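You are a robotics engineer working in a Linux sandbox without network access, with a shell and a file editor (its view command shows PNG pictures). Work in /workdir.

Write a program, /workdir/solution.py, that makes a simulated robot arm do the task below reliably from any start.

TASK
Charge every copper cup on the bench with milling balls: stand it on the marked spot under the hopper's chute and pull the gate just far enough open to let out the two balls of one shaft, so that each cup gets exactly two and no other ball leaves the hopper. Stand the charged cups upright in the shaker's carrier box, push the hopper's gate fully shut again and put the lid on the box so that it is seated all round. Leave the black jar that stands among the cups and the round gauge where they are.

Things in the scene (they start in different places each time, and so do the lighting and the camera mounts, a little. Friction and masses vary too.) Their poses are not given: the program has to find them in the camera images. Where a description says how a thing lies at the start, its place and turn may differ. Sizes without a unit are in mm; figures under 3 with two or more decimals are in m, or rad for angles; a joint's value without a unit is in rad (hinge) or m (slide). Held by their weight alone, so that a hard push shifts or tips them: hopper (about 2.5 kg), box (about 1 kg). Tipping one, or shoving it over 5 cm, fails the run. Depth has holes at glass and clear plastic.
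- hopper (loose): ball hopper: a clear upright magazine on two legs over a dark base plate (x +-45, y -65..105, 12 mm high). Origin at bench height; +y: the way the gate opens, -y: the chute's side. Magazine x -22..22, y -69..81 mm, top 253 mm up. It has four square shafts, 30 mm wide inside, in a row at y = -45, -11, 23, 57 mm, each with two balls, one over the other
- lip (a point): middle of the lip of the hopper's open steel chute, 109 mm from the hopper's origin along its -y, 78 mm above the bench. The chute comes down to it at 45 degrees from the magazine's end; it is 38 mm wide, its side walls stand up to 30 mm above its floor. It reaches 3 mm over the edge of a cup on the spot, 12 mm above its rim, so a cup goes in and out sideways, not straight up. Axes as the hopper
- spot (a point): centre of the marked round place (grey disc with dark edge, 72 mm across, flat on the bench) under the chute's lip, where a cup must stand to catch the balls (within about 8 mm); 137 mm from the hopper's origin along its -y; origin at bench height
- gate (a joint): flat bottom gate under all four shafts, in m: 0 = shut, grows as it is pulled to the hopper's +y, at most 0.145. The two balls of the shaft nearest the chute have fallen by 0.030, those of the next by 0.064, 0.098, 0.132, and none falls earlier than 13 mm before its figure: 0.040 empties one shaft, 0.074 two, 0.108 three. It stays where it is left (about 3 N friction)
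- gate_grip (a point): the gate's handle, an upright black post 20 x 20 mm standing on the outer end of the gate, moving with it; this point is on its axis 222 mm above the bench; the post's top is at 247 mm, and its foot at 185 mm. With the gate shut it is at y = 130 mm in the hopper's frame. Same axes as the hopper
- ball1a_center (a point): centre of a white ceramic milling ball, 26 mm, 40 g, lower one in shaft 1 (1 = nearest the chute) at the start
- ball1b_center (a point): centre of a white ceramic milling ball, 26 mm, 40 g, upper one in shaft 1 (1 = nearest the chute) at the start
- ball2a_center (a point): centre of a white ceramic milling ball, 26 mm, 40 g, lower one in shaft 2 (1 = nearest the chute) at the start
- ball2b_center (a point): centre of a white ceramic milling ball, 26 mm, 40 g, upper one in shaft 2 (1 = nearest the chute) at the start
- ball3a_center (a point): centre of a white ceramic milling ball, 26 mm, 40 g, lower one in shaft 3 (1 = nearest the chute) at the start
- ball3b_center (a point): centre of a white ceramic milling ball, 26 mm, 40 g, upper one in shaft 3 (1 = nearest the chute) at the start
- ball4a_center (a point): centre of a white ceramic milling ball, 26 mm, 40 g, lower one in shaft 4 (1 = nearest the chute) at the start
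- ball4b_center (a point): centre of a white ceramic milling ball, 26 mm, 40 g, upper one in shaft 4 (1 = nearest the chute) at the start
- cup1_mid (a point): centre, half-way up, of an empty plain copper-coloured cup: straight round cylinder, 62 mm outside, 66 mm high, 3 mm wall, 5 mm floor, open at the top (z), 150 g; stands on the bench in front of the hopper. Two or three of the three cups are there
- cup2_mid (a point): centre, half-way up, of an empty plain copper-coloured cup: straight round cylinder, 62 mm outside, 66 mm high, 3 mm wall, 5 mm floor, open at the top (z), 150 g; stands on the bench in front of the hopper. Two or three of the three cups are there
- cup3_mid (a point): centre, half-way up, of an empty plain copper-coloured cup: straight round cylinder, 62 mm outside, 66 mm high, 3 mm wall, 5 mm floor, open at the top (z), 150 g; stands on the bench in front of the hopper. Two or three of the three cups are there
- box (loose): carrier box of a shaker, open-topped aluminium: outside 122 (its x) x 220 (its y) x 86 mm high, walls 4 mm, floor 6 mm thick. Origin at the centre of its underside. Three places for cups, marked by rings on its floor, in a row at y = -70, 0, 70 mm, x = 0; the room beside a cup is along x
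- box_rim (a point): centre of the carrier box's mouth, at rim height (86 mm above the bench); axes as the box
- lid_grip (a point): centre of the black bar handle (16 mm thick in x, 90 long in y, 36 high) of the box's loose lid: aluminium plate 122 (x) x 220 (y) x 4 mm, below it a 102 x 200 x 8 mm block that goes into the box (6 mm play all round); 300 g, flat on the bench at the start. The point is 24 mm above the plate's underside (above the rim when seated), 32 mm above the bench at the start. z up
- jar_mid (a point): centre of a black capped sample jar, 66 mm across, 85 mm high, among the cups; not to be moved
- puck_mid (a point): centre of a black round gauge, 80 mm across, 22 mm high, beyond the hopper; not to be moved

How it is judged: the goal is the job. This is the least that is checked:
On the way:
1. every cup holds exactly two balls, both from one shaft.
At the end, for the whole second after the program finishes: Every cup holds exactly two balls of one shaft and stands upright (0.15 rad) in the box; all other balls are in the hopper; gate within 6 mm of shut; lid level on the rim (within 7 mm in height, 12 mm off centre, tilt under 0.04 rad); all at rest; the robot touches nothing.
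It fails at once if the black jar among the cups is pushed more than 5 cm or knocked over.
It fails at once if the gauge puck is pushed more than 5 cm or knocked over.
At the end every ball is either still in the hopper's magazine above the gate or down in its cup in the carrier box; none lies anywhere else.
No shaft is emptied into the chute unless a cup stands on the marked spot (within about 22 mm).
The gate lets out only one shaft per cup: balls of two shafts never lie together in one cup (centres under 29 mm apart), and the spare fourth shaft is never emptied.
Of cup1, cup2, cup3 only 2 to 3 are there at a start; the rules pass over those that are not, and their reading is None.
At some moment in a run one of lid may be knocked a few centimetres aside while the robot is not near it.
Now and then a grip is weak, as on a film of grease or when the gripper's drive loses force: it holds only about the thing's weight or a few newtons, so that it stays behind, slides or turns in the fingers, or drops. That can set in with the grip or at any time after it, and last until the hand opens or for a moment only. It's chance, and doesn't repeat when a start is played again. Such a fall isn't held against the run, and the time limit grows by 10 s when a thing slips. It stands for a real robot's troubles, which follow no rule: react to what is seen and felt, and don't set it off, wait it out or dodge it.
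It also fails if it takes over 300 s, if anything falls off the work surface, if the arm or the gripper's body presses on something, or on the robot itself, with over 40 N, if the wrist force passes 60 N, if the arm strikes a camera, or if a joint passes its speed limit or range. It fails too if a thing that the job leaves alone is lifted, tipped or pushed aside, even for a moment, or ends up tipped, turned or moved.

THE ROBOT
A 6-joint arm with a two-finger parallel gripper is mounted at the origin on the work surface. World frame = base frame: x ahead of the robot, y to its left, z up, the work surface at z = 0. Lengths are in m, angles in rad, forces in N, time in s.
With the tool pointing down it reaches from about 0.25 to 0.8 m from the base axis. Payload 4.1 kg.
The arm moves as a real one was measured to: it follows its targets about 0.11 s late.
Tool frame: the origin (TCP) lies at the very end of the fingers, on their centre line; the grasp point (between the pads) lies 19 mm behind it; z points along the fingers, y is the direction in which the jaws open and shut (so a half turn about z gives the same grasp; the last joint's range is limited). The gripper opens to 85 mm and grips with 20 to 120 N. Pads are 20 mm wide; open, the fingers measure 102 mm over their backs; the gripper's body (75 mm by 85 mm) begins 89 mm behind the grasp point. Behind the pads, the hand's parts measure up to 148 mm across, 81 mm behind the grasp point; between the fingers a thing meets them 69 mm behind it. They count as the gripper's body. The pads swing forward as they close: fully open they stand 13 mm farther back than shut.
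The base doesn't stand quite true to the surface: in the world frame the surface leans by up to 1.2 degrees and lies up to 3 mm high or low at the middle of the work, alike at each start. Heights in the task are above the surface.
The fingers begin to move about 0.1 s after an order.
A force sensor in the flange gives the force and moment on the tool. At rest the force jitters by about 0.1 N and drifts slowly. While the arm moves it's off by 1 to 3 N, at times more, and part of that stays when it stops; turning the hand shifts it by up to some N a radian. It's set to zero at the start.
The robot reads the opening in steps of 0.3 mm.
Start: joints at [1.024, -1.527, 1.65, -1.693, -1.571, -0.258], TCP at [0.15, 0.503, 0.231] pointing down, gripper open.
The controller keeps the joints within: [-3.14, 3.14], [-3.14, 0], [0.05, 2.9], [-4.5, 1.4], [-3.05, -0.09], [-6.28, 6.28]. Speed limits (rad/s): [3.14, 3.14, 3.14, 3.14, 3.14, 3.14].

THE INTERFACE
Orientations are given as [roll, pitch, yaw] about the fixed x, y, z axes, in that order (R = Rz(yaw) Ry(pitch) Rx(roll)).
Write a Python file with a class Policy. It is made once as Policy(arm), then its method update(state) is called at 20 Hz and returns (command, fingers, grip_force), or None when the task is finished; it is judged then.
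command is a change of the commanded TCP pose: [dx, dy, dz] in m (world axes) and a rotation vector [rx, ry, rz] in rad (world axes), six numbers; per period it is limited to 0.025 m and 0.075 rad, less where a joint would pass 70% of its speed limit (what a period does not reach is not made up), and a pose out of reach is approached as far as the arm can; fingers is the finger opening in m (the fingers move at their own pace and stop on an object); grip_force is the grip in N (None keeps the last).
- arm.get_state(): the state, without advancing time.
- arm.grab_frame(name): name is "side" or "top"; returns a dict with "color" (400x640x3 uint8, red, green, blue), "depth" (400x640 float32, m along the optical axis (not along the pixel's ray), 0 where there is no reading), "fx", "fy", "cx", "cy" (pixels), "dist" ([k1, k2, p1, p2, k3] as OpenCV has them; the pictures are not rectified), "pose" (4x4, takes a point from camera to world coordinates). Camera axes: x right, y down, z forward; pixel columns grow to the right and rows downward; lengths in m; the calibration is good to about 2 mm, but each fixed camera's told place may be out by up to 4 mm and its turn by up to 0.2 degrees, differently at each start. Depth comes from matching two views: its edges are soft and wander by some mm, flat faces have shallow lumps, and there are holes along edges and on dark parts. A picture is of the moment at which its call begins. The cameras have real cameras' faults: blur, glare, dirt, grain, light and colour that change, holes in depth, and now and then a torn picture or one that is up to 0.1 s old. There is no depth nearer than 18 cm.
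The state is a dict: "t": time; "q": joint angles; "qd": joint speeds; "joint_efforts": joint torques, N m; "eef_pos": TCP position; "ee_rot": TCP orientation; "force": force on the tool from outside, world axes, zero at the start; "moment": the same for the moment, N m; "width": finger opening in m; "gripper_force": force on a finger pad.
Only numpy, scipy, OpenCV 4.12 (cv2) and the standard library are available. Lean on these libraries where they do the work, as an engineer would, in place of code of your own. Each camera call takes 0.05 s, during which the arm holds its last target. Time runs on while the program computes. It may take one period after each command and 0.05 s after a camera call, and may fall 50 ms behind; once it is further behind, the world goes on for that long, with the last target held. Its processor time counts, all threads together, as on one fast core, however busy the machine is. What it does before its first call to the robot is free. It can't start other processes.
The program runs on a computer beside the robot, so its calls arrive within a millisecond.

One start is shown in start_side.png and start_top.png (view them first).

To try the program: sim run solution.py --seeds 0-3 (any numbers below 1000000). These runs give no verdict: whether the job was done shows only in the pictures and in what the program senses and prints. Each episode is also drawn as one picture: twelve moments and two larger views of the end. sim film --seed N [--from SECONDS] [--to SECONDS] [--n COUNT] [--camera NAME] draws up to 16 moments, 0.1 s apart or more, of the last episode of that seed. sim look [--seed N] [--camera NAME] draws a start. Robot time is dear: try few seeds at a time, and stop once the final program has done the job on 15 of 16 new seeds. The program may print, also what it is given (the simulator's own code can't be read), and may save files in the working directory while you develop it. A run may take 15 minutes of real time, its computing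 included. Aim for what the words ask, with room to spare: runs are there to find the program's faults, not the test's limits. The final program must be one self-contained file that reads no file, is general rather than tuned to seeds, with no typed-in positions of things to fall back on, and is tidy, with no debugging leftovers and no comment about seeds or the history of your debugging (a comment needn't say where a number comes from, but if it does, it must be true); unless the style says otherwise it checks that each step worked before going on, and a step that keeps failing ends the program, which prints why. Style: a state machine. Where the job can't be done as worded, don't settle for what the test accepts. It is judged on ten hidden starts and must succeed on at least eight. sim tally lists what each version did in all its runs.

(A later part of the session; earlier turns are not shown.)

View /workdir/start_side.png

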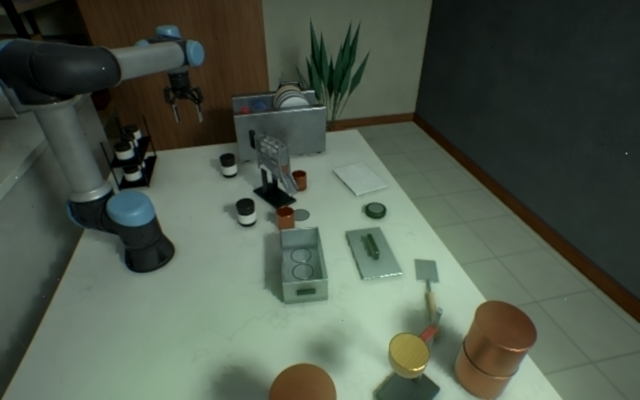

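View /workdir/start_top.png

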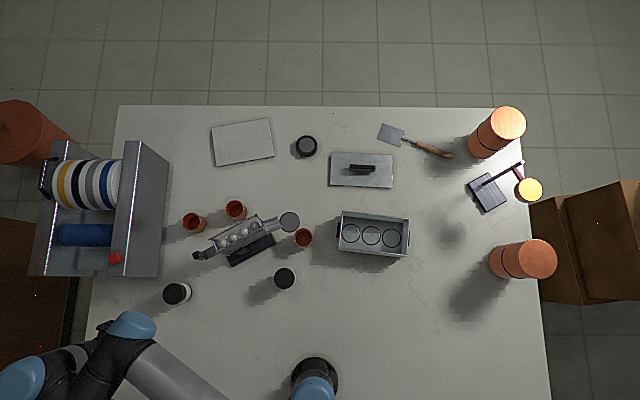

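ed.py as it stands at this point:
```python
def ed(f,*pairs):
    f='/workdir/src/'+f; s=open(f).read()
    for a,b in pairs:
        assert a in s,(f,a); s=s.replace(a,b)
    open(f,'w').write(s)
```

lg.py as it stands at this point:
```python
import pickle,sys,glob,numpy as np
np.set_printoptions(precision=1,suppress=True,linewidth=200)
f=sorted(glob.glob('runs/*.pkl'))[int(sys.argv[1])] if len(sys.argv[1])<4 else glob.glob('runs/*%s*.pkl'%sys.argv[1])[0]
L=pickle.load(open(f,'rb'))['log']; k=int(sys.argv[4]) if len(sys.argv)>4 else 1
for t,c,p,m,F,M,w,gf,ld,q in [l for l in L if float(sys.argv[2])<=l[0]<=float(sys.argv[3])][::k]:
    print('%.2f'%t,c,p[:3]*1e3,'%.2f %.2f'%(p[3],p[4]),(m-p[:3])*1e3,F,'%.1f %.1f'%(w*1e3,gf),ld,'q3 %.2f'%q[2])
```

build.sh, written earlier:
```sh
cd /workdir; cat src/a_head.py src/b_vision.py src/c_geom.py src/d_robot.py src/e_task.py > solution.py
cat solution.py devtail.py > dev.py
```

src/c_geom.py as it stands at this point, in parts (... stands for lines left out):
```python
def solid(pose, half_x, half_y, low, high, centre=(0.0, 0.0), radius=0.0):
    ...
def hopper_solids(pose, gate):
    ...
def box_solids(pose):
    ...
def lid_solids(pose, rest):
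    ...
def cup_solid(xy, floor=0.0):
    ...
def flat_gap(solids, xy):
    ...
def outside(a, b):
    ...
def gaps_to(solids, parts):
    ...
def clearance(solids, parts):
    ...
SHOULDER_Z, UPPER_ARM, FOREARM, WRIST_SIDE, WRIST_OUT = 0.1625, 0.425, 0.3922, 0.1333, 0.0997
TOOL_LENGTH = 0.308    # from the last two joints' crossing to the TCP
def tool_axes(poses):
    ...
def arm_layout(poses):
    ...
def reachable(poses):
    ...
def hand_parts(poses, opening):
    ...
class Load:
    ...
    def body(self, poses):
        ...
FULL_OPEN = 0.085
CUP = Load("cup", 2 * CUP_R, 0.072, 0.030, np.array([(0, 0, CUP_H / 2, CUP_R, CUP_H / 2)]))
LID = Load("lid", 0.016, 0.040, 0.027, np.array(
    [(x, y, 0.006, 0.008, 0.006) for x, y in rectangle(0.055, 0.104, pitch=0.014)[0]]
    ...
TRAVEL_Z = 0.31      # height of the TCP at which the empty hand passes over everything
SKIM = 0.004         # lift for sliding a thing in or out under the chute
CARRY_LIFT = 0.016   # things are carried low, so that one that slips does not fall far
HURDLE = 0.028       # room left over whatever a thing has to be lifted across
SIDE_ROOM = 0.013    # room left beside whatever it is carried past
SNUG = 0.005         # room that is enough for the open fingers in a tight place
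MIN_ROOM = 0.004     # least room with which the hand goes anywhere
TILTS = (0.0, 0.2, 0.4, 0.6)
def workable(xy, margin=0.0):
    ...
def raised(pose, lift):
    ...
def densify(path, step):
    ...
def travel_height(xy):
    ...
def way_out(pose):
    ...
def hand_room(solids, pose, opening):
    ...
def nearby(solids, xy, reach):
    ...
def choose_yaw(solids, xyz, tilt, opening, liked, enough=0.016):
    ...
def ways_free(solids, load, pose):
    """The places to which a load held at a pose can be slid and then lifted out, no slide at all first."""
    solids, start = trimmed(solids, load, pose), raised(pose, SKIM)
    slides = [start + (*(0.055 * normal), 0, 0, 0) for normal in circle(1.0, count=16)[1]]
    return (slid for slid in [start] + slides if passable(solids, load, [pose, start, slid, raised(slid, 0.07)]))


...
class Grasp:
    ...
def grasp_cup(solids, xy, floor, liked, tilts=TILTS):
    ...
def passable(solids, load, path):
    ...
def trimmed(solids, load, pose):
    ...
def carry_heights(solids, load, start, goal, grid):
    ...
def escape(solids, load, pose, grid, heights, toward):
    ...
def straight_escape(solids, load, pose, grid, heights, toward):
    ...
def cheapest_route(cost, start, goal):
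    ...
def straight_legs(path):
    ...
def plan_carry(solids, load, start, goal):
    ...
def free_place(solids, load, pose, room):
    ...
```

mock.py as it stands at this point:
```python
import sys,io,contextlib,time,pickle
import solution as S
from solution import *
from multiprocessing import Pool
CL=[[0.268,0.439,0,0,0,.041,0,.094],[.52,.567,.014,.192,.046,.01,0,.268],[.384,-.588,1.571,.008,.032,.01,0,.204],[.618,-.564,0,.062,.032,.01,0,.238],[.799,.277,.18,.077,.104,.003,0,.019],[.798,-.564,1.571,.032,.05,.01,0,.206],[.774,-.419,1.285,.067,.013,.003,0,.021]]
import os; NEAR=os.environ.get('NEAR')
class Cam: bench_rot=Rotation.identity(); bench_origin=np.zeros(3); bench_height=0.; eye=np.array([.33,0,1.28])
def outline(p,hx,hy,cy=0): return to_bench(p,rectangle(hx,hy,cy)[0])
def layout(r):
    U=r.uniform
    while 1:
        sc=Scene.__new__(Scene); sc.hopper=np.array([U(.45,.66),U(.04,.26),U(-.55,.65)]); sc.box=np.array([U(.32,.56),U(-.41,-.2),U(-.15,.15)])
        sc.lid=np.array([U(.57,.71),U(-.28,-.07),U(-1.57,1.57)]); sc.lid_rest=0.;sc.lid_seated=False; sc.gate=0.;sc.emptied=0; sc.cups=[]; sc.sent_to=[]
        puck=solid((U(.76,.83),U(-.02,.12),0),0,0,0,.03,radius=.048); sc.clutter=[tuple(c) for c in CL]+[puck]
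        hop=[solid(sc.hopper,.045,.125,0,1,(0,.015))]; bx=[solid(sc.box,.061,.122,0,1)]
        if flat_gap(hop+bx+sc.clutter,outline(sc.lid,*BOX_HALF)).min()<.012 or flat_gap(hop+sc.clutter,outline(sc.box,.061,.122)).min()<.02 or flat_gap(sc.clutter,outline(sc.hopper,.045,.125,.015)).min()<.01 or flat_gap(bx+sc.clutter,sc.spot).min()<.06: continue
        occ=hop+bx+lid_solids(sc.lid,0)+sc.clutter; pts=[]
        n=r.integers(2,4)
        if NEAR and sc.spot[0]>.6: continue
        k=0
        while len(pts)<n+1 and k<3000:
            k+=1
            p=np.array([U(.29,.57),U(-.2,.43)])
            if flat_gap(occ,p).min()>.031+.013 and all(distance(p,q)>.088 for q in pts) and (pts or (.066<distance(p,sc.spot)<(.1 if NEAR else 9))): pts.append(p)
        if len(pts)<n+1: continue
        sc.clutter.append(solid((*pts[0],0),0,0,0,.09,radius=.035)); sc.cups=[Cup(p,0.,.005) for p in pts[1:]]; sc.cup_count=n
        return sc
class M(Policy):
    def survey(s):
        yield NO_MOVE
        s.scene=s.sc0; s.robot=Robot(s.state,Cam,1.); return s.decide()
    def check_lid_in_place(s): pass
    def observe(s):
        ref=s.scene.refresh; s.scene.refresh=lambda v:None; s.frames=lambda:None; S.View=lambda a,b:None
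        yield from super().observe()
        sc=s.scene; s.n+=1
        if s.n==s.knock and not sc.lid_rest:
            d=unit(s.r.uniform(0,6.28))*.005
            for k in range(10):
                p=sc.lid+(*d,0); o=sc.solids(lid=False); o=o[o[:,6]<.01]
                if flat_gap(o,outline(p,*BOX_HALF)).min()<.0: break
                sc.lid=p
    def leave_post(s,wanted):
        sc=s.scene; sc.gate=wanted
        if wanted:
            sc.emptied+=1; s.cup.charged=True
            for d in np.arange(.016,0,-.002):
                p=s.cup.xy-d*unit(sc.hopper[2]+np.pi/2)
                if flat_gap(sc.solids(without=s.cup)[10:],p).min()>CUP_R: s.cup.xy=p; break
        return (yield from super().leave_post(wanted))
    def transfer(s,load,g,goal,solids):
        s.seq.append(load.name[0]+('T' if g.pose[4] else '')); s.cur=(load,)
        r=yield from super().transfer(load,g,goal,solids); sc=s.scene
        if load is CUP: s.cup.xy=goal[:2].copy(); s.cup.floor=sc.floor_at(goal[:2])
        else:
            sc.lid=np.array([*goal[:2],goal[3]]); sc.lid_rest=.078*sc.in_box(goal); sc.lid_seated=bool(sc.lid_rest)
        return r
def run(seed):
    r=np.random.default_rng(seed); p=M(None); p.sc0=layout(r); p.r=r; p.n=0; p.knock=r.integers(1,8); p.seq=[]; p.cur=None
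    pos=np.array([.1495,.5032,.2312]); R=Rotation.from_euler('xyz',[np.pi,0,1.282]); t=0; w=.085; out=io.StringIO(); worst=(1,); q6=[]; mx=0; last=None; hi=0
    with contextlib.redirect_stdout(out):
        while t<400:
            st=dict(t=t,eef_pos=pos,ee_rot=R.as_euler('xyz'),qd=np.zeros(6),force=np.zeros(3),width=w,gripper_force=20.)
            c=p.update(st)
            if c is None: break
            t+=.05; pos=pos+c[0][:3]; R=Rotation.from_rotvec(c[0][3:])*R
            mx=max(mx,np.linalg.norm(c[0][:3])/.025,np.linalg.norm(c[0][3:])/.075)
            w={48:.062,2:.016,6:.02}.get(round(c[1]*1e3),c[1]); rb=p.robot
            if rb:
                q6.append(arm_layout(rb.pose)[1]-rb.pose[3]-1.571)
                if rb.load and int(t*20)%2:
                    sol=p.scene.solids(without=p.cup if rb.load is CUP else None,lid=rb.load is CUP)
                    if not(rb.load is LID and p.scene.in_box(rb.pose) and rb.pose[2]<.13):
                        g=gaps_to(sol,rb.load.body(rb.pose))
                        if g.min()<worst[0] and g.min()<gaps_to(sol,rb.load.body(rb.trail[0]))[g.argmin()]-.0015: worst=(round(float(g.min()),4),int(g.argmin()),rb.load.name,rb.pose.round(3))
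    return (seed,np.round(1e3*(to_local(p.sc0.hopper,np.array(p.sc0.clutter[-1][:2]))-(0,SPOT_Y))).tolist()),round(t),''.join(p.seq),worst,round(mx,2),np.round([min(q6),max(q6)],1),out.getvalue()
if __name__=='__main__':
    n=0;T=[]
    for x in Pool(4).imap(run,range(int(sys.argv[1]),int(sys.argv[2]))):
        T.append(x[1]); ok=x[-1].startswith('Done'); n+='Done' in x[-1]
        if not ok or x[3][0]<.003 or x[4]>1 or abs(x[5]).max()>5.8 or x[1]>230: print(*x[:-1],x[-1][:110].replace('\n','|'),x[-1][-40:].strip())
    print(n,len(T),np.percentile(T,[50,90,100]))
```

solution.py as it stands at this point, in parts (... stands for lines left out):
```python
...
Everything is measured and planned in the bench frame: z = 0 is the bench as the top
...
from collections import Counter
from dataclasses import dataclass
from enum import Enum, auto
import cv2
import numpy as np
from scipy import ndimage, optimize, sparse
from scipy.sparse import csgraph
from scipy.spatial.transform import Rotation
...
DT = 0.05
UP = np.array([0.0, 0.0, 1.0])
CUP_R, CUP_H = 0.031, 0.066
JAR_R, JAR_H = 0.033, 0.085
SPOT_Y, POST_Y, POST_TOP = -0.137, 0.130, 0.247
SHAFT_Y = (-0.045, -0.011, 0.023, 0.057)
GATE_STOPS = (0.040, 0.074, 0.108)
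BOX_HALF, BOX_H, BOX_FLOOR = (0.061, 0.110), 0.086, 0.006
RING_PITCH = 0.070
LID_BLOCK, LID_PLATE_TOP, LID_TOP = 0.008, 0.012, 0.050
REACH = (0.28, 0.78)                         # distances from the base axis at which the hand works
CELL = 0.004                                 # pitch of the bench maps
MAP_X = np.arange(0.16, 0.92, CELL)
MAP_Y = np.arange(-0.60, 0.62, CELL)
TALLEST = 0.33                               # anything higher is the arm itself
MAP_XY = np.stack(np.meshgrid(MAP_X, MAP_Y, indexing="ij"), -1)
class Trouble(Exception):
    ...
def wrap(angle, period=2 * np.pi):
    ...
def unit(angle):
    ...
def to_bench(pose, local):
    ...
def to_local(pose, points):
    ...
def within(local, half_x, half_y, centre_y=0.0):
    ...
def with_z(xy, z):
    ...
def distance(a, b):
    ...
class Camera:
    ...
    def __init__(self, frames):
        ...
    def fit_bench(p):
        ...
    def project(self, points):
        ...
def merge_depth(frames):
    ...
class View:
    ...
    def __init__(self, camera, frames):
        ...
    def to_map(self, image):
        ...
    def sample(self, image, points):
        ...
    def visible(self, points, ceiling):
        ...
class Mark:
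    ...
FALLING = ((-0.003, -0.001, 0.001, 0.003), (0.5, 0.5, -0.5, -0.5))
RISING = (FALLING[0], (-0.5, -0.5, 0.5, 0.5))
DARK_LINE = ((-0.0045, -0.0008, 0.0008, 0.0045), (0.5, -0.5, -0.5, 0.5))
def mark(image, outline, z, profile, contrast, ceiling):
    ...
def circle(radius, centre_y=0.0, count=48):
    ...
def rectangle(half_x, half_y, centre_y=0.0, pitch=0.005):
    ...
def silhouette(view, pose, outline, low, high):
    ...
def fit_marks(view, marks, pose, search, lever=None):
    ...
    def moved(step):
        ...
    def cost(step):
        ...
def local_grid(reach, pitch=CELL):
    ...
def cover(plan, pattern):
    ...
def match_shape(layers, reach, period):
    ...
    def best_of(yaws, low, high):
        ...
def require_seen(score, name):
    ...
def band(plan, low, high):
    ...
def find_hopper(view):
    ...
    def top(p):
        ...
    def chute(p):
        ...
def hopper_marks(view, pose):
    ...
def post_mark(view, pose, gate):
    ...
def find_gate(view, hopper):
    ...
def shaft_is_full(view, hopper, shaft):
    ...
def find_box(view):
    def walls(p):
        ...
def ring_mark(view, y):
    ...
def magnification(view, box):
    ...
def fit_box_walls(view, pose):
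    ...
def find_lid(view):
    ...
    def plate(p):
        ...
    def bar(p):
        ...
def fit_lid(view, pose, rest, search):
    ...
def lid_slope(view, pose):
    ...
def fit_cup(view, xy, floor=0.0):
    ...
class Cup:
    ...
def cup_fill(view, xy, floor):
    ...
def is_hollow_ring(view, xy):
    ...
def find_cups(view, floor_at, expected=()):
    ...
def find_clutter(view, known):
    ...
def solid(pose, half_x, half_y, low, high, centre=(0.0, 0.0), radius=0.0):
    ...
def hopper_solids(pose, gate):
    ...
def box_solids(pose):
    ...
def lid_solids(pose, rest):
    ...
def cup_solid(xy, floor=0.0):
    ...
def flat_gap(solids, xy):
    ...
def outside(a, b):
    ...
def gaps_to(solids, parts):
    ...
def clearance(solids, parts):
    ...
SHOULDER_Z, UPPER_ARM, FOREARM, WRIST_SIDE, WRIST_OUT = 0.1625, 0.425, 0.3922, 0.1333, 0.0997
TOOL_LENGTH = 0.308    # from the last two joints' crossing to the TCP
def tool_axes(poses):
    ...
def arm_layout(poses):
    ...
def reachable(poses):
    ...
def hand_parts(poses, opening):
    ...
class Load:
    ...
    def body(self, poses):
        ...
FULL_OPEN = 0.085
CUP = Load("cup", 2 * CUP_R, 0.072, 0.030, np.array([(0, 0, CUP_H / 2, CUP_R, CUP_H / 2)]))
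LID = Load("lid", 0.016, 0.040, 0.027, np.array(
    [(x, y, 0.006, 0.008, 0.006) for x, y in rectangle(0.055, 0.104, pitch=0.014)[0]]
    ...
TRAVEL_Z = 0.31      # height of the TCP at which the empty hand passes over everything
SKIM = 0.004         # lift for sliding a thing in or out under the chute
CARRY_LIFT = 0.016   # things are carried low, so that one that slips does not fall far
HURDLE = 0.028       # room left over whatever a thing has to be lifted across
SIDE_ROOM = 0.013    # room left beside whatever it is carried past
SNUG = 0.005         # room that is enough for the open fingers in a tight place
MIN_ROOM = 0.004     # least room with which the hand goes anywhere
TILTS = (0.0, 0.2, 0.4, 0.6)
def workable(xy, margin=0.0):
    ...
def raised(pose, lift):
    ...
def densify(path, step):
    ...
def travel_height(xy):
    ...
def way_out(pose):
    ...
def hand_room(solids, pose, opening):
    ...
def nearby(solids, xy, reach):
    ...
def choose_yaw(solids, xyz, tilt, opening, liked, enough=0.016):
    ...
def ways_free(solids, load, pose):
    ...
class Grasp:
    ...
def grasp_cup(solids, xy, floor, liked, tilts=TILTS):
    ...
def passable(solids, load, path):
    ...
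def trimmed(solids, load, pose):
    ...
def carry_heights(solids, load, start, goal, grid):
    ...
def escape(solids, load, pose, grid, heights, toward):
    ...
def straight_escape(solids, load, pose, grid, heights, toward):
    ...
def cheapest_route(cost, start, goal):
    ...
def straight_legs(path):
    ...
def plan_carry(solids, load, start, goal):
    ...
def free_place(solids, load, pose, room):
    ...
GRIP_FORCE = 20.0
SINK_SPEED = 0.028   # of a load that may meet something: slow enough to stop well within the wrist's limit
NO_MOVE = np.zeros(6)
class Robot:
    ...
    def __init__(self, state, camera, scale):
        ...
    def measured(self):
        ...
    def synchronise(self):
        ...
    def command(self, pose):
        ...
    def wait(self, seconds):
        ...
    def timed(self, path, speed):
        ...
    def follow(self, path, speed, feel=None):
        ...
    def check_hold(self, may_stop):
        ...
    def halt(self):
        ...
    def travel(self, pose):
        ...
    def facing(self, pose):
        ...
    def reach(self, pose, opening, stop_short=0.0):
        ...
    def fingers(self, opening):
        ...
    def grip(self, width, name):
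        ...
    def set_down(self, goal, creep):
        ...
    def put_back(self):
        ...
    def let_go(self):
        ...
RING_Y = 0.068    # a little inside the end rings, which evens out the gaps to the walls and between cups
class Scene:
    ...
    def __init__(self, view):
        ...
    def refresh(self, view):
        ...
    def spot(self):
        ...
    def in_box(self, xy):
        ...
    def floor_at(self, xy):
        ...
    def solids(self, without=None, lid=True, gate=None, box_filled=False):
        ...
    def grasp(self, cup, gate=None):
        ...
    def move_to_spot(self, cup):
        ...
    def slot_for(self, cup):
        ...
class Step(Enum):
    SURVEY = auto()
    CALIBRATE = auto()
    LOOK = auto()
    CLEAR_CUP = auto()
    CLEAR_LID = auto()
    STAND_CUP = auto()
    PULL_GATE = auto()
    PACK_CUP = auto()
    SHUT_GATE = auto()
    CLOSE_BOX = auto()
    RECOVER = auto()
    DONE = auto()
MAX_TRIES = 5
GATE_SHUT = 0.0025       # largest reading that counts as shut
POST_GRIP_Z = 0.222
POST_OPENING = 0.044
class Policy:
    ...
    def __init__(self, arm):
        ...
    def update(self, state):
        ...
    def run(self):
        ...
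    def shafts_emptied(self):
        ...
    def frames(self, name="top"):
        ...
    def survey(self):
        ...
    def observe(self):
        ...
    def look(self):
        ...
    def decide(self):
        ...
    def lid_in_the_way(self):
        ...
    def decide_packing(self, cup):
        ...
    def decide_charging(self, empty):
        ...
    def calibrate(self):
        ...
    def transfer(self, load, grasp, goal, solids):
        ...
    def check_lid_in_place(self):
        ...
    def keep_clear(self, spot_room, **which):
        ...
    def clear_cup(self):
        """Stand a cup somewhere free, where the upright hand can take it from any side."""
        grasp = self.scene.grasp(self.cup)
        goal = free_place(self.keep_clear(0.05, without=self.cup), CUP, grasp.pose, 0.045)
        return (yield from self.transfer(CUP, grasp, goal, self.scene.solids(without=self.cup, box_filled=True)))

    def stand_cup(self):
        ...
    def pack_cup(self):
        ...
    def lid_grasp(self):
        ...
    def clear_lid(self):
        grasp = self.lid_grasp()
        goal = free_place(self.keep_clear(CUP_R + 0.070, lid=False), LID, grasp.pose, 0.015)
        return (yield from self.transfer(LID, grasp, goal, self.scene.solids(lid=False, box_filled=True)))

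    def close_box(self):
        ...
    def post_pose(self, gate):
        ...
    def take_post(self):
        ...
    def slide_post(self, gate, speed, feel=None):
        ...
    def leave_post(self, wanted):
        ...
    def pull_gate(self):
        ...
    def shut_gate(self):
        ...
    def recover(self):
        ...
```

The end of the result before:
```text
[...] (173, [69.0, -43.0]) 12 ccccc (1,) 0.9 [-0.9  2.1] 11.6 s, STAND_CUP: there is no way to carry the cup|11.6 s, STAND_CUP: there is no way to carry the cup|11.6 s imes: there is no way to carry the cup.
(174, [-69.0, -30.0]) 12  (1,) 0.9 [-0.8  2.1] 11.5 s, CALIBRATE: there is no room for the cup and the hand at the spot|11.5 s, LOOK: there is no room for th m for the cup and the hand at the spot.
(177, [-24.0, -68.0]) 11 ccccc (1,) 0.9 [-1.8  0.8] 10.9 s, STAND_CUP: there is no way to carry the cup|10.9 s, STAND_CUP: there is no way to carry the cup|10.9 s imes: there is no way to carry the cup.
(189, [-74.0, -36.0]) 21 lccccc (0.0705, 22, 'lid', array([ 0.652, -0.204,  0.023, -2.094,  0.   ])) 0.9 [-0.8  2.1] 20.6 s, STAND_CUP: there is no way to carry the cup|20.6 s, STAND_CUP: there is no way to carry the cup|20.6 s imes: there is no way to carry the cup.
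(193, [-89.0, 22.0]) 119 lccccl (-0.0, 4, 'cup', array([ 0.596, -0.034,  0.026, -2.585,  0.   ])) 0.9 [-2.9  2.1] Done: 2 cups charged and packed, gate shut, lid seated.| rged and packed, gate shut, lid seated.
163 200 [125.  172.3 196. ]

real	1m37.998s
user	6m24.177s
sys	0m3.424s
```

```bash
cd /workdir && python - <<'E'
from ed import ed
ed('c_geom.py',("""    slides = [start + (*(0.055 * normal), 0, 0, 0) for normal in circle(1.0, count=16)[1]]
    return (slid for slid in [start] + slides if passable(solids, load, [pose, start, slid, raised(slid, 0.07)]))
""","""    for slide in [(0.0, 0.0), *circle(0.06, count=24)[0]]:
        slid = start + (*slide, 0, 0, 0)
        end = raised(slid, 0.03)
        if clearance(solids, load.body(end)) > 0 and passable(solids, load, [pose, start, slid, end]):
            yield slid
"""),
("can be slid and then lifted out, no slide at all first","can be slid and then lifted, no slide at all first"))
s=open('mock.py').read()
s=s.replace("x[3][0]<.003","x[3][0]<-.0005 or (x[3][0]<.003 and x[3][1]!=4)").replace("x[-1][:110].replace('\\n','|'),x[-1][-40:].strip()","x[-1][:70].replace('\\n','|')")
open('mock.py','w').write(s)
E
bash build.sh; export OMP_NUM_THREADS=1 OPENBLAS_NUM_THREADS=1; time NEAR=1 timeout 1500 python mock.py 0 200
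```

```text
(5, [-44.0, -55.0]) 11  (1,) 0.9 [-0.8  2.1] 11.4 s, CALIBRATE: there is no room for the cup and the hand at the sp
(16, [52.0, -41.0]) 11  (1,) 0.9 [-0.4  2.1] 10.7 s, CALIBRATE: there is no room for the cup and the hand at the sp
(28, [-51.0, -52.0]) 11  (1,) 0.9 [-0.3  2.1] 11.1 s, CALIBRATE: there is no room for the cup and the hand at the sp
(34, [68.0, -33.0]) 11  (1,) 0.9 [-0.9  0.7] 11.4 s, CALIBRATE: there is no room for the cup and the hand at the sp
(43, [-38.0, -61.0]) 10  (1,) 0.9 [-0.6  1.3] 10.0 s, CALIBRATE: there is no room for the cup and the hand at the sp
(57, [-58.0, -49.0]) 11  (1,) 0.9 [-1.3  0.3] 11.3 s, CALIBRATE: there is no room for the cup and the hand at the sp
(81, [-37.0, -63.0]) 108 cTccTcl (0.0008, 24, 'cup', array([0.561, 0.119, 0.026, 0.542, 0.2  ])) 0.9 [-2.8  2.1] Done: 2 cups charged and packed, gate shut, lid seated.|
(86, [-65.0, -14.0]) 11  (1,) 0.9 [-0.5  2.1] 11.1 s, CALIBRATE: there is no room for the cup and the hand at the sp
(88, [-8.0, -66.0]) 11 cTcTcTcTcT (1,) 0.9 [-0.3  2.1] 10.6 s, STAND_CUP: there is no way to carry the cup|10.6 s, STAND_CUP:
(98, [-61.0, -52.0]) 34 cTccccc (0.0026, 24, 'cup', array([ 0.4  , -0.01 ,  0.026, -0.71 ,  0.2  ])) 0.9 [-1.5  2.1] 34.1 s, PACK_CUP: there is no room to grasp the cup|34.1 s, PACK_CUP: 
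(99, [-53.0, -54.0]) 21 l (1,) 0.9 [-1.5  2.1] 21.4 s, LOOK: there is no room for the cup and the hand at the spot|21
(108, [-57.0, -34.0]) 11  (1,) 0.9 [-1.1  0.5] 11.4 s, CALIBRATE: there is no room for the cup and the hand at the sp
(112, [-63.0, -43.0]) 12  (1,) 0.9 [-0.9  0.6] 11.5 s, CALIBRATE: there is no room for the cup and the hand at the sp
(116, [-48.0, -48.0]) 12  (1,) 0.9 [-0.8  2.1] 11.8 s, CALIBRATE: there is no room for the cup and the hand at the sp
(121, [-65.0, -35.0]) 141 cTcTccTcTcl (0.0019, 0, 'cup', array([0.575, 0.02 , 0.034, 1.464, 0.4  ])) 0.9 [-3.5  2.1] Done: 2 cups charged and packed, gate shut, lid seated.|
(143, [-86.0, -41.0]) 31 cccccc (0.0064, 0, 'cup', array([ 0.542, -0.009,  0.026, -3.639,  0.   ])) 0.9 [-0.3  2.9] 31.2 s, PACK_CUP: there is no room to grasp the cup|31.2 s, PACK_CUP: 
(151, [-70.0, -44.0]) 149 lcTccTccTcl (-0.0002, 24, 'cup', array([ 0.382, -0.025,  0.034, -0.725,  0.2  ])) 0.9 [-3.2  2.1] Done: 3 cups charged and packed, gate shut, lid seated.|
(155, [-44.0, -59.0]) 10  (1,) 0.9 [-0.3  2.1] 10.4 s, CALIBRATE: there is no room for the cup and the hand at the sp
(157, [-56.0, -52.0]) 11  (1,) 0.9 [-1.5  1.3] 11.3 s, CALIBRATE: there is no room for the cup and the hand at the sp
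(173, [69.0, -43.0]) 12  (1,) 0.9 [-0.9  2.1] 11.6 s, CALIBRATE: there is no room for the cup and the hand at the sp
(174, [-69.0, -30.0]) 12  (1,) 0.9 [-0.8  2.1] 11.5 s, CALIBRATE: there is no room for the cup and the hand at the sp
182 200 [136.  178.1 206. ]

real	1m15.381s
user	4m54.563s
sys	0m3.232s
```

```bash
cd /workdir && export OMP_NUM_THREADS=1 OPENBLAS_NUM_THREADS=1; time timeout 2500 python mock.py 0 500
```

```text
(88, [-8.0, -66.0]) 11 cTcTcTcTcT (1,) 0.9 [-0.3  2.1] 10.6 s, STAND_CUP: there is no way to carry the cup|10.6 s, STAND_CUP:
(99, [-53.0, -54.0]) 21 l (1,) 0.9 [-1.5  2.1] 21.4 s, LOOK: there is no room for the cup and the hand at the spot|21
(318, [-277.0, 93.0]) 144 ccccccl (0.006, 27, 'cup', array([ 0.463, -0.353,  0.032,  0.086,  0.   ])) 0.9 [-3.   2.1] 10.5 s, CLEAR_LID: there is no free place for the lid|Done: 3 cups cha
(356, [-46.0, -62.0]) 11  (1,) 0.9 [-1.   0.6] 11.3 s, CALIBRATE: there is no room for the cup and the hand at the sp
(392, [-149.0, 20.0]) 42 ccccc (0.0163, 27, 'cup', array([0.463, 0.429, 0.046, 0.808, 0.   ])) 0.9 [-1.9 -0.3] Stopped: CALIBRATE was needed more than 5 times: it did not have the w
496 500 [130.  149.1 168. ]

real	2m35.094s
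user	10m6.813s
sys	0m8.424s
```

```bash
cd /workdir && export OMP_NUM_THREADS=1; python - <<'E'
import mock,numpy as np
from solution import *
np.set_printoptions(precision=3,suppress=True,linewidth=200)
o=mock.M.transfer
def tr(s,load,g,goal,solids):
    import sys; print(load.name,g.pose,g.room,goal,[c.xy for c in s.scene.cups],s.scene.hopper,file=sys.stderr); return (yield from o(s,load,g,goal,solids))
mock.M.transfer=tr
print(mock.run(392))
E
```

```text
((392, [-149.0, 20.0]), 42, 'ccccc', (0.0163, 27, 'cup', array([0.463, 0.429, 0.046, 0.808, 0.   ])), np.float64(0.9), array([-1.9, -0.3]), 'Stopped: CALIBRATE was needed more than 5 times: it did not have the wanted result.\n')
cup [0.367 0.422 0.03  0.808 0.   ] 0.011500000000000003 [0.508 0.432 0.03  0.808 0.   ] [array([0.367, 0.422]), array([0.432, 0.349])] [0.503 0.133 0.547]
cup [0.508 0.432 0.03  0.547 0.   ] 0.011500000000000003 [0.508 0.432 0.03  0.547 0.   ] [array([0.508, 0.432]), array([0.432, 0.349])] [0.503 0.133 0.547]
cup [0.508 0.432 0.03  0.547 0.   ] 0.011500000000000003 [0.508 0.432 0.03  0.547 0.   ] [array([0.508, 0.432]), array([0.432, 0.349])] [0.503 0.133 0.547]
cup [0.508 0.432 0.03  0.547 0.   ] 0.011500000000000003 [0.508 0.432 0.03  0.547 0.   ] [array([0.508, 0.432]), array([0.432, 0.349])] [0.503 0.133 0.547]
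cup [0.508 0.432 0.03  0.547 0.   ] 0.011500000000000003 [0.508 0.432 0.03  0.547 0.   ] [array([0.508, 0.432]), array([0.432, 0.349])] [0.503 0.133 0.547]
```

```bash
cd /workdir && python - <<'E'
from ed import ed
ed('e_task.py',("""        goal = free_place(self.keep_clear(0.05, without=self.cup), CUP, grasp.pose, 0.045)
""","""        taken = self.keep_clear(0.05, without=self.cup)
        taken[taken[:, 7] > 0.1, 5] += 0.03    # higher up, the hand is wider
        goal = free_place(taken, CUP, grasp.pose, 0.045)
"""),
("""        goal = free_place(self.keep_clear(CUP_R + 0.070, lid=False), LID, grasp.pose, 0.015)
""","""        gap = 0.070 if self.tries[Step.CLEAR_LID, self.scene.emptied] == 1 else 0.040
        goal = free_place(self.keep_clear(CUP_R + gap, lid=False), LID, grasp.pose, 0.015)
"""))
E
bash build.sh; awk 'length>120{print FILENAME": "FNR": "length}' solution.py; export OMP_NUM_THREADS=1 OPENBLAS_NUM_THREADS=1; timeout 2500 python mock.py 300 800; unset OMP_NUM_THREADS OPENBLAS_NUM_THREADS; sim run dev.py --seeds 200
```

```text
(318, [-277.0, 93.0]) 144 ccccccl (0.006, 27, 'cup', array([ 0.463, -0.353,  0.032,  0.086,  0.   ])) 0.9 [-3.   2.1] 10.5 s, CLEAR_LID: there is no free place for the lid|Done: 3 cups cha
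(356, [-46.0, -62.0]) 11  (1,) 0.9 [-1.   0.6] 11.3 s, CALIBRATE: there is no room for the cup and the hand at the sp
(589, [-49.0, -59.0]) 190 cTcTccTcTccTcTcl (0.0016, 3, 'cup', array([ 0.593,  0.036,  0.034, -0.672,  0.6  ])) 0.9 [-2.9  0.7] Done: 3 cups charged and packed, gate shut, lid seated.|
(680, [100.0, 423.0]) 115 lccccl (0.0064, 0, 'cup', array([ 0.469, -0.067,  0.026,  0.089,  0.   ])) 0.9 [-2.9  2.1] 10.4 s, CLEAR_LID: there is no free place for the lid|Done: 2 cups cha
(697, [60.0, -39.0]) 12  (1,) 0.9 [-0.8  2.1] 11.7 s, CALIBRATE: there is no room for the cup and the hand at the sp
498 500 [119. 149. 199.]
seed 200: ran (195.85 s, 12.4 s of it while the program computed)
  peaks (forces smoothed over 0.04 s; joint_speed as a share of its limit): {'wrist_N': 13.91, 'joint_speed': 0.57}
  printed:
    /workdir/runs/r1799230135052604901.pkl
      0.0 SURVEY     0.1s F0 gate 0.0 em 0 S[-38.1 -91.3]f4 S[-151.5  300. ]f6 S[-116.2  179.3]f5 lid[215.  144.9]-0.405 r0.000
      0.1 CALIBRATE 13.4s F5 gate 0.4 em 0 S[-155.1  296. ]f7 S[-38.  -91.3]f4 S[-116.2  179.3]f6 lid[215.1 145.2]-0.401 r0.000 off[4.0289 3.5347 0.    ]
     13.4 STAND_CUP 11.2s F13 early 0.5
     24.7 LOOK       3.1s F3 gate 0.4 em 0 S[-155.1  296. ]f7 S[-116.2  179.3]f6 S[1.5 2.8]f6 lid[215.  145.1]-0.404 r0.000
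     27.8 PULL_GATE  7.8s F6 gate 41.3 err 1.3
     35.5 PACK_CUP  14.5s F9 early -0.3
     50.0 LOOK       2.3s F3 gate 41.1 em 1 B[ 1.  68.2]f18* S[-155.1  295.7]f7 S[-116.1  179.1]f5 lid[215.  144.8]-0.409 r0.000
     52.4 STAND_CUP 12.6s F14 early 0.1
     65.0 LOOK       3.1s F3 gate 41.2 em 1 B[ 0.8 68.2]f20* S[-155.1  296.1]f6 S[2.  2.1]f7 lid[215.2 145.2]-0.405 r0.000
     68.1 PULL_GATE  7.6s F6 gate 71.4 err -1.4
     75.7 CLEAR_CUP  8.0s F10 early 0.3
     83.6 LOOK       3.2s F3 gate 72.4 em 2 B[ 0.8 68.2]f19* S[-155.1  296.1]f7 S[ -50.1 -116.4]f16* lid[214.9 144.8]-0.392 r0.000
     86.9 PACK_CUP   5.3s F7 early 
    92.2 s, PACK_CUP: the grip on the cup went weak
     92.2 RECOVER    1.3s F16 early 1.6
     93.5 LOOK       3.2s F3 gate 71.0 em 2 B[ 0.8 68.2]f19* S[-155.1  296.1]f7 S[ -48.4 -116.8]f16* lid[215.2 145.3]-0.391 r0.000
     96.7 PACK_CUP  15.9s F8 early -0.7
    112.6 LOOK       2.3s F3 gate 72.5 em 2 B[ 0.9 68.1]f19* B[  1.3 -68.4]f22* S[-155.2  295.7]f7 lid[215.2 145.1]-0.394 r0.000
    114.9 STAND_CUP 13.2s F7 early 3.6
    128.1 LOOK       3.1s F3 gate 72.3 em 2 B[ 0.8 68. ]f19* B[  1.3 -68.2]f23* S[1.9 1.7]f6 lid[214.9 144.6]-0.407 r0.000
    131.2 PULL_GATE  7.7s F5 gate 108.4 err -1.0
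    138.9 CLEAR_CUP  9.5s F12 early -0.0
    148.4 LOOK       2.8s F3 gate 108.4 em 3 B[ 0.9 68.1]f18* B[  1.3 -68.4]f23* S[ -24.8 -125.1]f18* lid[214.6 144.3]-0.402 r0.000
    151.2 PACK_CUP  13.5s F7 early -0.3
    164.7 LOOK       2.2s F3 gate 108.9 em 3 B[ 1.3 67.4]f19* B[1.6 0.2]f18* B[  1.  -68.9]f23* lid[215.1 145.3]-0.406 r0.000
    166.9 SHUT_GATE 11.0s F5 gate 0.4 err -0.5
    177.9 CLOSE_BOX 13.8s F8 early -0.3
    191.8 LOOK       2.0s F3 gate 0.1 em 3 B[ 1.3 67.4]f19* B[1.3 0.2]f21* B[  1.  -68.8]f22* lid[1.2 0.3]0.003 r0.077
    Done: 3 cups charged and packed, gate shut, lid seated.
seed 200 drawn, picture: /workdir/pics/film_56_200.png
1 run
```

```bash
cd /workdir && sim tally | tail -3; python lg.py 052604901 16.5 24.7 4; echo; python lg.py 052604901 125.5 128.1 2
```

View /workdir/pics/film_56_200.png

```text
version 13, solution.py: 4 runs, on seeds 200-203; peak wrist force 15 N, highest fall 97 mm, largest shift of a thing to be left alone 0 mm
version 14, dev.py: 1 runs, on seeds 200; peak wrist force 14 N, highest fall 85 mm, largest shift of a thing to be left alone 0 mm
The program as it stands hasn't run.
16.52 STAND_CUP [422.6 108.8 310. ] -0.51 0.14 [-12.9  31.3  -0. ] [ 0.   0.3 -0.3] 85.1 0.0 None q3 1.73
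16.73 STAND_CUP [435.8  66.3 310. ] -0.27 0.16 [-9.9 33.1 -0. ] [ 0.8  1.2 -0. ] 85.1 0.0 None q3 1.71
16.93 STAND_CUP [444.7  22.2 310. ] -0.03 0.17 [-6.5 34.3  0. ] [-0.2  0.7 -0.2] 85.1 0.0 None q3 1.66
17.12 STAND_CUP [449.1 -23.1 310. ] 0.21 0.19 [-3.  35.1  0. ] [-0.3  1.4 -0.3] 85.1 0.0 None q3 1.60
17.32 STAND_CUP [450.1 -53.8 310. ] 0.37 0.20 [-0.5 22.5 -0. ] [ 0.1  0.  -1.1] 85.1 0.0 None q3 1.54
17.52 STAND_CUP [450.2 -59.6 310. ] 0.40 0.20 [ 0.1  3.7 -0.1] [-0.3 -0.2 -0.7] 85.1 0.0 None q3 1.50
17.73 STAND_CUP [450.2 -59.6 307.5] 0.40 0.20 [0.  0.1 2.5] [-0.4  0.4  0.4] 85.1 0.0 None q3 1.50
17.93 STAND_CUP [450.2 -59.6 275. ] 0.40 0.20 [ 0.2 -0.1 26.4] [-0.3  0.3  1.3] 85.1 0.0 None q3 1.52
18.12 STAND_CUP [450.2 -59.6 235. ] 0.40 0.20 [ 0.2 -0.1 30.9] [-0.5 -0.5  0.3] 85.1 0.0 None q3 1.61
18.32 STAND_CUP [450.2 -59.6 195. ] 0.40 0.20 [ 0.2 -0.1 31. ] [ 0.1 -0.4  1. ] 85.1 0.0 None q3 1.71
18.52 STAND_CUP [450.2 -59.6 156.9] 0.40 0.20 [ 0.2 -0.1 29.1] [-0.8 -0.3 -0. ] 85.1 0.0 None q3 1.80
18.73 STAND_CUP [450.2 -59.6 147.6] 0.40 0.20 [-0.2  0.1  5.8] [ 0.1  1.  -1.7] 85.1 0.0 None q3 1.87
18.93 STAND_CUP [450.  -59.1 145.2] 0.40 0.20 [ 0.1 -0.4  2.6] [0.5 0.2 0.2] 85.1 0.0 None q3 1.88
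19.12 STAND_CUP [447.5 -53.2 113.3] 0.40 0.20 [ 2.4 -5.  25.9] [-0.5  0.4  1.3] 85.1 0.0 None q3 1.90
19.32 STAND_CUP [444.4 -45.9  74.1] 0.40 0.20 [ 2.6 -5.8 30.2] [-0.5  0.2 -0. ] 85.1 0.0 None q3 1.97
19.52 STAND_CUP [441.5 -39.   37.4] 0.40 0.20 [ 2.4 -5.3 27.9] [-1.1  0.9  0.5] 85.1 0.0 None q3 2.04
19.73 STAND_CUP [440.9 -37.7  30. ] 0.40 0.20 [ 0.1 -0.7  4.5] [-0.7  1.1 -1.2] 85.1 0.0 None q3 2.10
19.93 STAND_CUP [440.9 -37.7  30. ] 0.40 0.20 [-0.   0.   0.1] [-0.   0.5  0.8] 85.1 0.0 None q3 2.10
20.12 STAND_CUP [440.9 -37.7  30. ] 0.40 0.20 [-0.  0.  0.] [-0.1  0.4  0.6] 71.7 0.0 None q3 2.10
20.32 STAND_CUP [440.9 -37.7  30. ] 0.40 0.20 [ 0.3 -0.1  0.4] [-0.4  0.3  8. ] 60.1 20.0 None q3 2.10
20.52 STAND_CUP [440.9 -37.7  43.3] 0.40 0.20 [ -0.1   0.  -12.2] [ 0.2  0.8 -2.8] 59.9 22.1 cup q3 2.10
20.73 STAND_CUP [440.9 -37.7  46. ] 0.40 0.20 [ 0.1 -0.1 -1.7] [-0.6  0.6 -1.4] 59.9 22.2 cup q3 2.08
20.93 STAND_CUP [440. -32.  46.] 0.40 0.20 [ 0.7 -4.9 -0.1] [ 0.5 -0.4 -2. ] 59.9 22.2 cup q3 2.08
21.12 STAND_CUP [442.7 -32.   46. ] 0.40 0.20 [-2.7 -0.3 -0.1] [-0.4  0.3 -1.4] 59.9 22.2 cup q3 2.09
21.32 STAND_CUP [470.  -23.2  46. ] 0.40 0.20 [-21.   -7.8  -0. ] [-2.1  0.5 -2.5] 59.9 22.2 cup q3 2.06
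21.52 STAND_CUP [493.9  -2.1  46. ] 0.40 0.20 [-18.4 -16.6  -0. ] [-0.3  0.8 -1.3] 59.9 22.2 cup q3 2.00
21.73 STAND_CUP [504.   8.  46.] 0.40 0.20 [-6.3 -6.3 -0.1] [ 0.4  1.  -1.5] 59.9 22.2 cup q3 1.95
21.93 STAND_CUP [503.1  10.5  46. ] 0.40 0.20 [ 0.5 -2.7 -0.1] [-0.6  0.2 -1.9] 59.9 22.2 cup q3 1.94
22.12 STAND_CUP [499.5  21.4  46. ] 0.40 0.20 [ 2.1 -6.4 -0.2] [-0.4  0.2 -1.8] 59.9 22.2 cup q3 1.94
22.32 STAND_CUP [499.5  21.4  44.6] 0.40 0.20 [-0.  -0.2  1.3] [-0.3 -0.  -2.3] 59.9 22.2 cup q3 1.95
22.52 STAND_CUP [499.5  21.4  39. ] 0.40 0.20 [-0.  -0.   4.1] [-0.8  0.8 -1.8] 59.9 22.2 cup q3 1.95
22.73 STAND_CUP [499.5  21.4  34.3] 0.40 0.20 [-0.1  0.   3.4] [-0.3 -0.2 -1.7] 59.9 22.2 cup q3 1.96
22.93 STAND_CUP [498.6  24.   34. ] 0.40 0.20 [ 0.7 -2.5  0.1] [-1.   0.2 -1.8] 59.9 22.2 cup q3 1.97
23.12 STAND_CUP [490.5  48.   34. ] 0.40 0.20 [  6.  -17.9  -0.1] [-0.8 -0.9 -2.2] 59.9 22.2 cup q3 1.98
23.32 STAND_CUP [489.9  49.9  34. ] 0.40 0.20 [ 0.5 -1.5 -0. ] [-0.2  0.9 -2.5] 59.9 22.2 cup q3 1.99
23.52 STAND_CUP [489.9  49.9  32.8] 0.40 0.20 [-0.1 -0.   1. ] [ 0.   0.1 -1.3] 59.9 22.2 cup q3 2.00
23.73 STAND_CUP [489.9  49.9  31.2] 0.40 0.20 [-0.1  0.   1.1] [-0.5  0.2 -1.5] 59.9 22.2 cup q3 2.00
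23.93 STAND_CUP [489.9  49.9  29.6] 0.40 0.20 [-0.1  0.   1.1] [-0.5  0.2 -1.4] 59.9 22.2 cup q3 2.00
24.12 STAND_CUP [489.9  49.9  30.5] 0.40 0.20 [ 0.2 -0.   0.1] [0.2 0.5 2.8] 59.9 22.5 cup q3 2.00
24.32 STAND_CUP [489.9  49.9  30.5] 0.40 0.20 [ 0.1 -0.   0.1] [0.2 0.1 2.1] 59.9 22.4 None q3 2.00
24.52 STAND_CUP [489.9  49.9  30.5] 0.40 0.20 [0. 0. 0.] [-0.2  0.3  0.4] 72.0 0.0 None q3 2.00

125.54 STAND_CUP [504.   8.  46.] 0.40 0.20 [-4.5 -4.5 -0.1] [ 0.6  1.3 -1.7] 58.9 32.0 cup q3 1.95
125.64 STAND_CUP [504.   8.  46.] 0.40 0.20 [-0.9 -0.8 -0.1] [-0.8  1.  -2.3] 58.9 32.0 cup q3 1.94
125.74 STAND_CUP [501.6  15.   46. ] 0.40 0.20 [ 2.1 -7.  -0.1] [-0.7 -0.8 -2.4] 58.9 32.0 cup q3 1.94
125.84 STAND_CUP [499.5  21.4  46. ] 0.40 0.20 [ 3.2 -9.9 -0.2] [-1.  -0.5 -1.2] 58.9 32.0 cup q3 1.94
125.94 STAND_CUP [499.5  21.4  46. ] 0.40 0.20 [ 1.  -3.2 -0.1] [-0.8  1.  -1.9] 58.9 32.0 cup q3 1.95
126.04 STAND_CUP [499.5  21.4  45.5] 0.40 0.20 [ 0.1 -0.5  0.4] [-0.6  1.5 -2.7] 58.9 32.0 cup q3 1.95
126.14 STAND_CUP [499.5  21.4  43.2] 0.40 0.20 [-0.  -0.1  2.5] [-0.8  0.5 -2.6] 58.9 32.0 cup q3 1.95
126.24 STAND_CUP [499.5  21.4  40.4] 0.40 0.20 [-0.  -0.   3.9] [-0.9  1.  -2. ] 58.9 32.0 cup q3 1.95
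126.34 STAND_CUP [499.5  21.4  37.6] 0.40 0.20 [-0.1  0.   4.2] [-0.3  1.2 -2.2] 58.9 32.0 cup q3 1.96
126.44 STAND_CUP [499.5  21.4  35. ] 0.40 0.20 [-0.1  0.   4. ] [-1.1  0.  -1.3] 58.9 32.0 cup q3 1.96
126.54 STAND_CUP [499.5  21.4  34. ] 0.40 0.20 [-0.1  0.   2.3] [-0.7  0.1 -1. ] 58.9 32.0 cup q3 1.96
126.64 STAND_CUP [499.5  21.4  34. ] 0.40 0.20 [-0.1  0.   0.5] [-1.   0.2 -0.9] 58.9 32.0 cup q3 1.97
126.74 STAND_CUP [496.9  29.   34. ] 0.40 0.20 [ 2.4 -7.5 -0. ] [-0.5 -0.9 -0.9] 58.9 32.0 cup q3 1.97
126.84 STAND_CUP [492.   43.6  34. ] 0.40 0.20 [  6.1 -18.3  -0.2] [ 0.1 -1.6 -2. ] 58.9 32.0 cup q3 1.97
126.94 STAND_CUP [489.9  49.9  34. ] 0.40 0.20 [  4.6 -13.6  -0.1] [-0.9  0.1 -1.7] 58.9 32.0 cup q3 1.98
127.04 STAND_CUP [489.9  49.9  34. ] 0.40 0.20 [ 1.2 -3.7 -0.1] [-0.1  0.9 -1.7] 58.9 32.0 cup q3 1.99
127.14 STAND_CUP [489.9  49.9  34. ] 0.40 0.20 [ 0.1 -0.5 -0.1] [-0.6 -0.1 -1.9] 58.9 32.0 cup q3 2.00
127.24 STAND_CUP [489.9  49.9  33.2] 0.40 0.20 [-0.1 -0.   0.7] [-0.2  0.2 -1.6] 58.9 32.0 cup q3 2.00
127.34 STAND_CUP [489.9  49.8  33.6] 0.40 0.20 [0. 0. 0.] [-0.4 -1.1  3.5] 58.9 32.5 cup q3 2.00
127.44 STAND_CUP [489.9  49.8  33.6] 0.40 0.20 [ 0.1 -0.  -0.1] [-0.6  0.1  3.8] 58.9 32.6 cup q3 2.00
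127.54 STAND_CUP [489.9  49.8  33.6] 0.40 0.20 [0.1 0.1 0.1] [-0.  -0.1  1.2] 58.9 32.3 cup q3 2.00
127.64 STAND_CUP [489.9  49.8  33.6] 0.40 0.20 [0.1 0.1 0.1] [0.2 0.2 0.7] 58.9 32.3 None q3 2.00
127.74 STAND_CUP [489.9  49.8  33.6] 0.40 0.20 [0.1 0.1 0.1] [0.2 0.4 1. ] 58.9 32.3 None q3 2.00
127.84 STAND_CUP [489.9  49.8  33.6] 0.40 0.20 [-0.  0. -0.] [ 0.   0.3 -0.4] 71.4 0.0 None q3 2.00
127.94 STAND_CUP [489.9  49.8  33.6] 0.40 0.20 [-0.  0. -0.] [-0.1  0.1 -0.3] 72.0 0.0 None q3 2.00
128.04 STAND_CUP [489.9  49.8  33.6] 0.40 0.20 [-0.  0. -0.] [-0.2 -0.1 -0.6] 72.0 0.0 None q3 2.00
```

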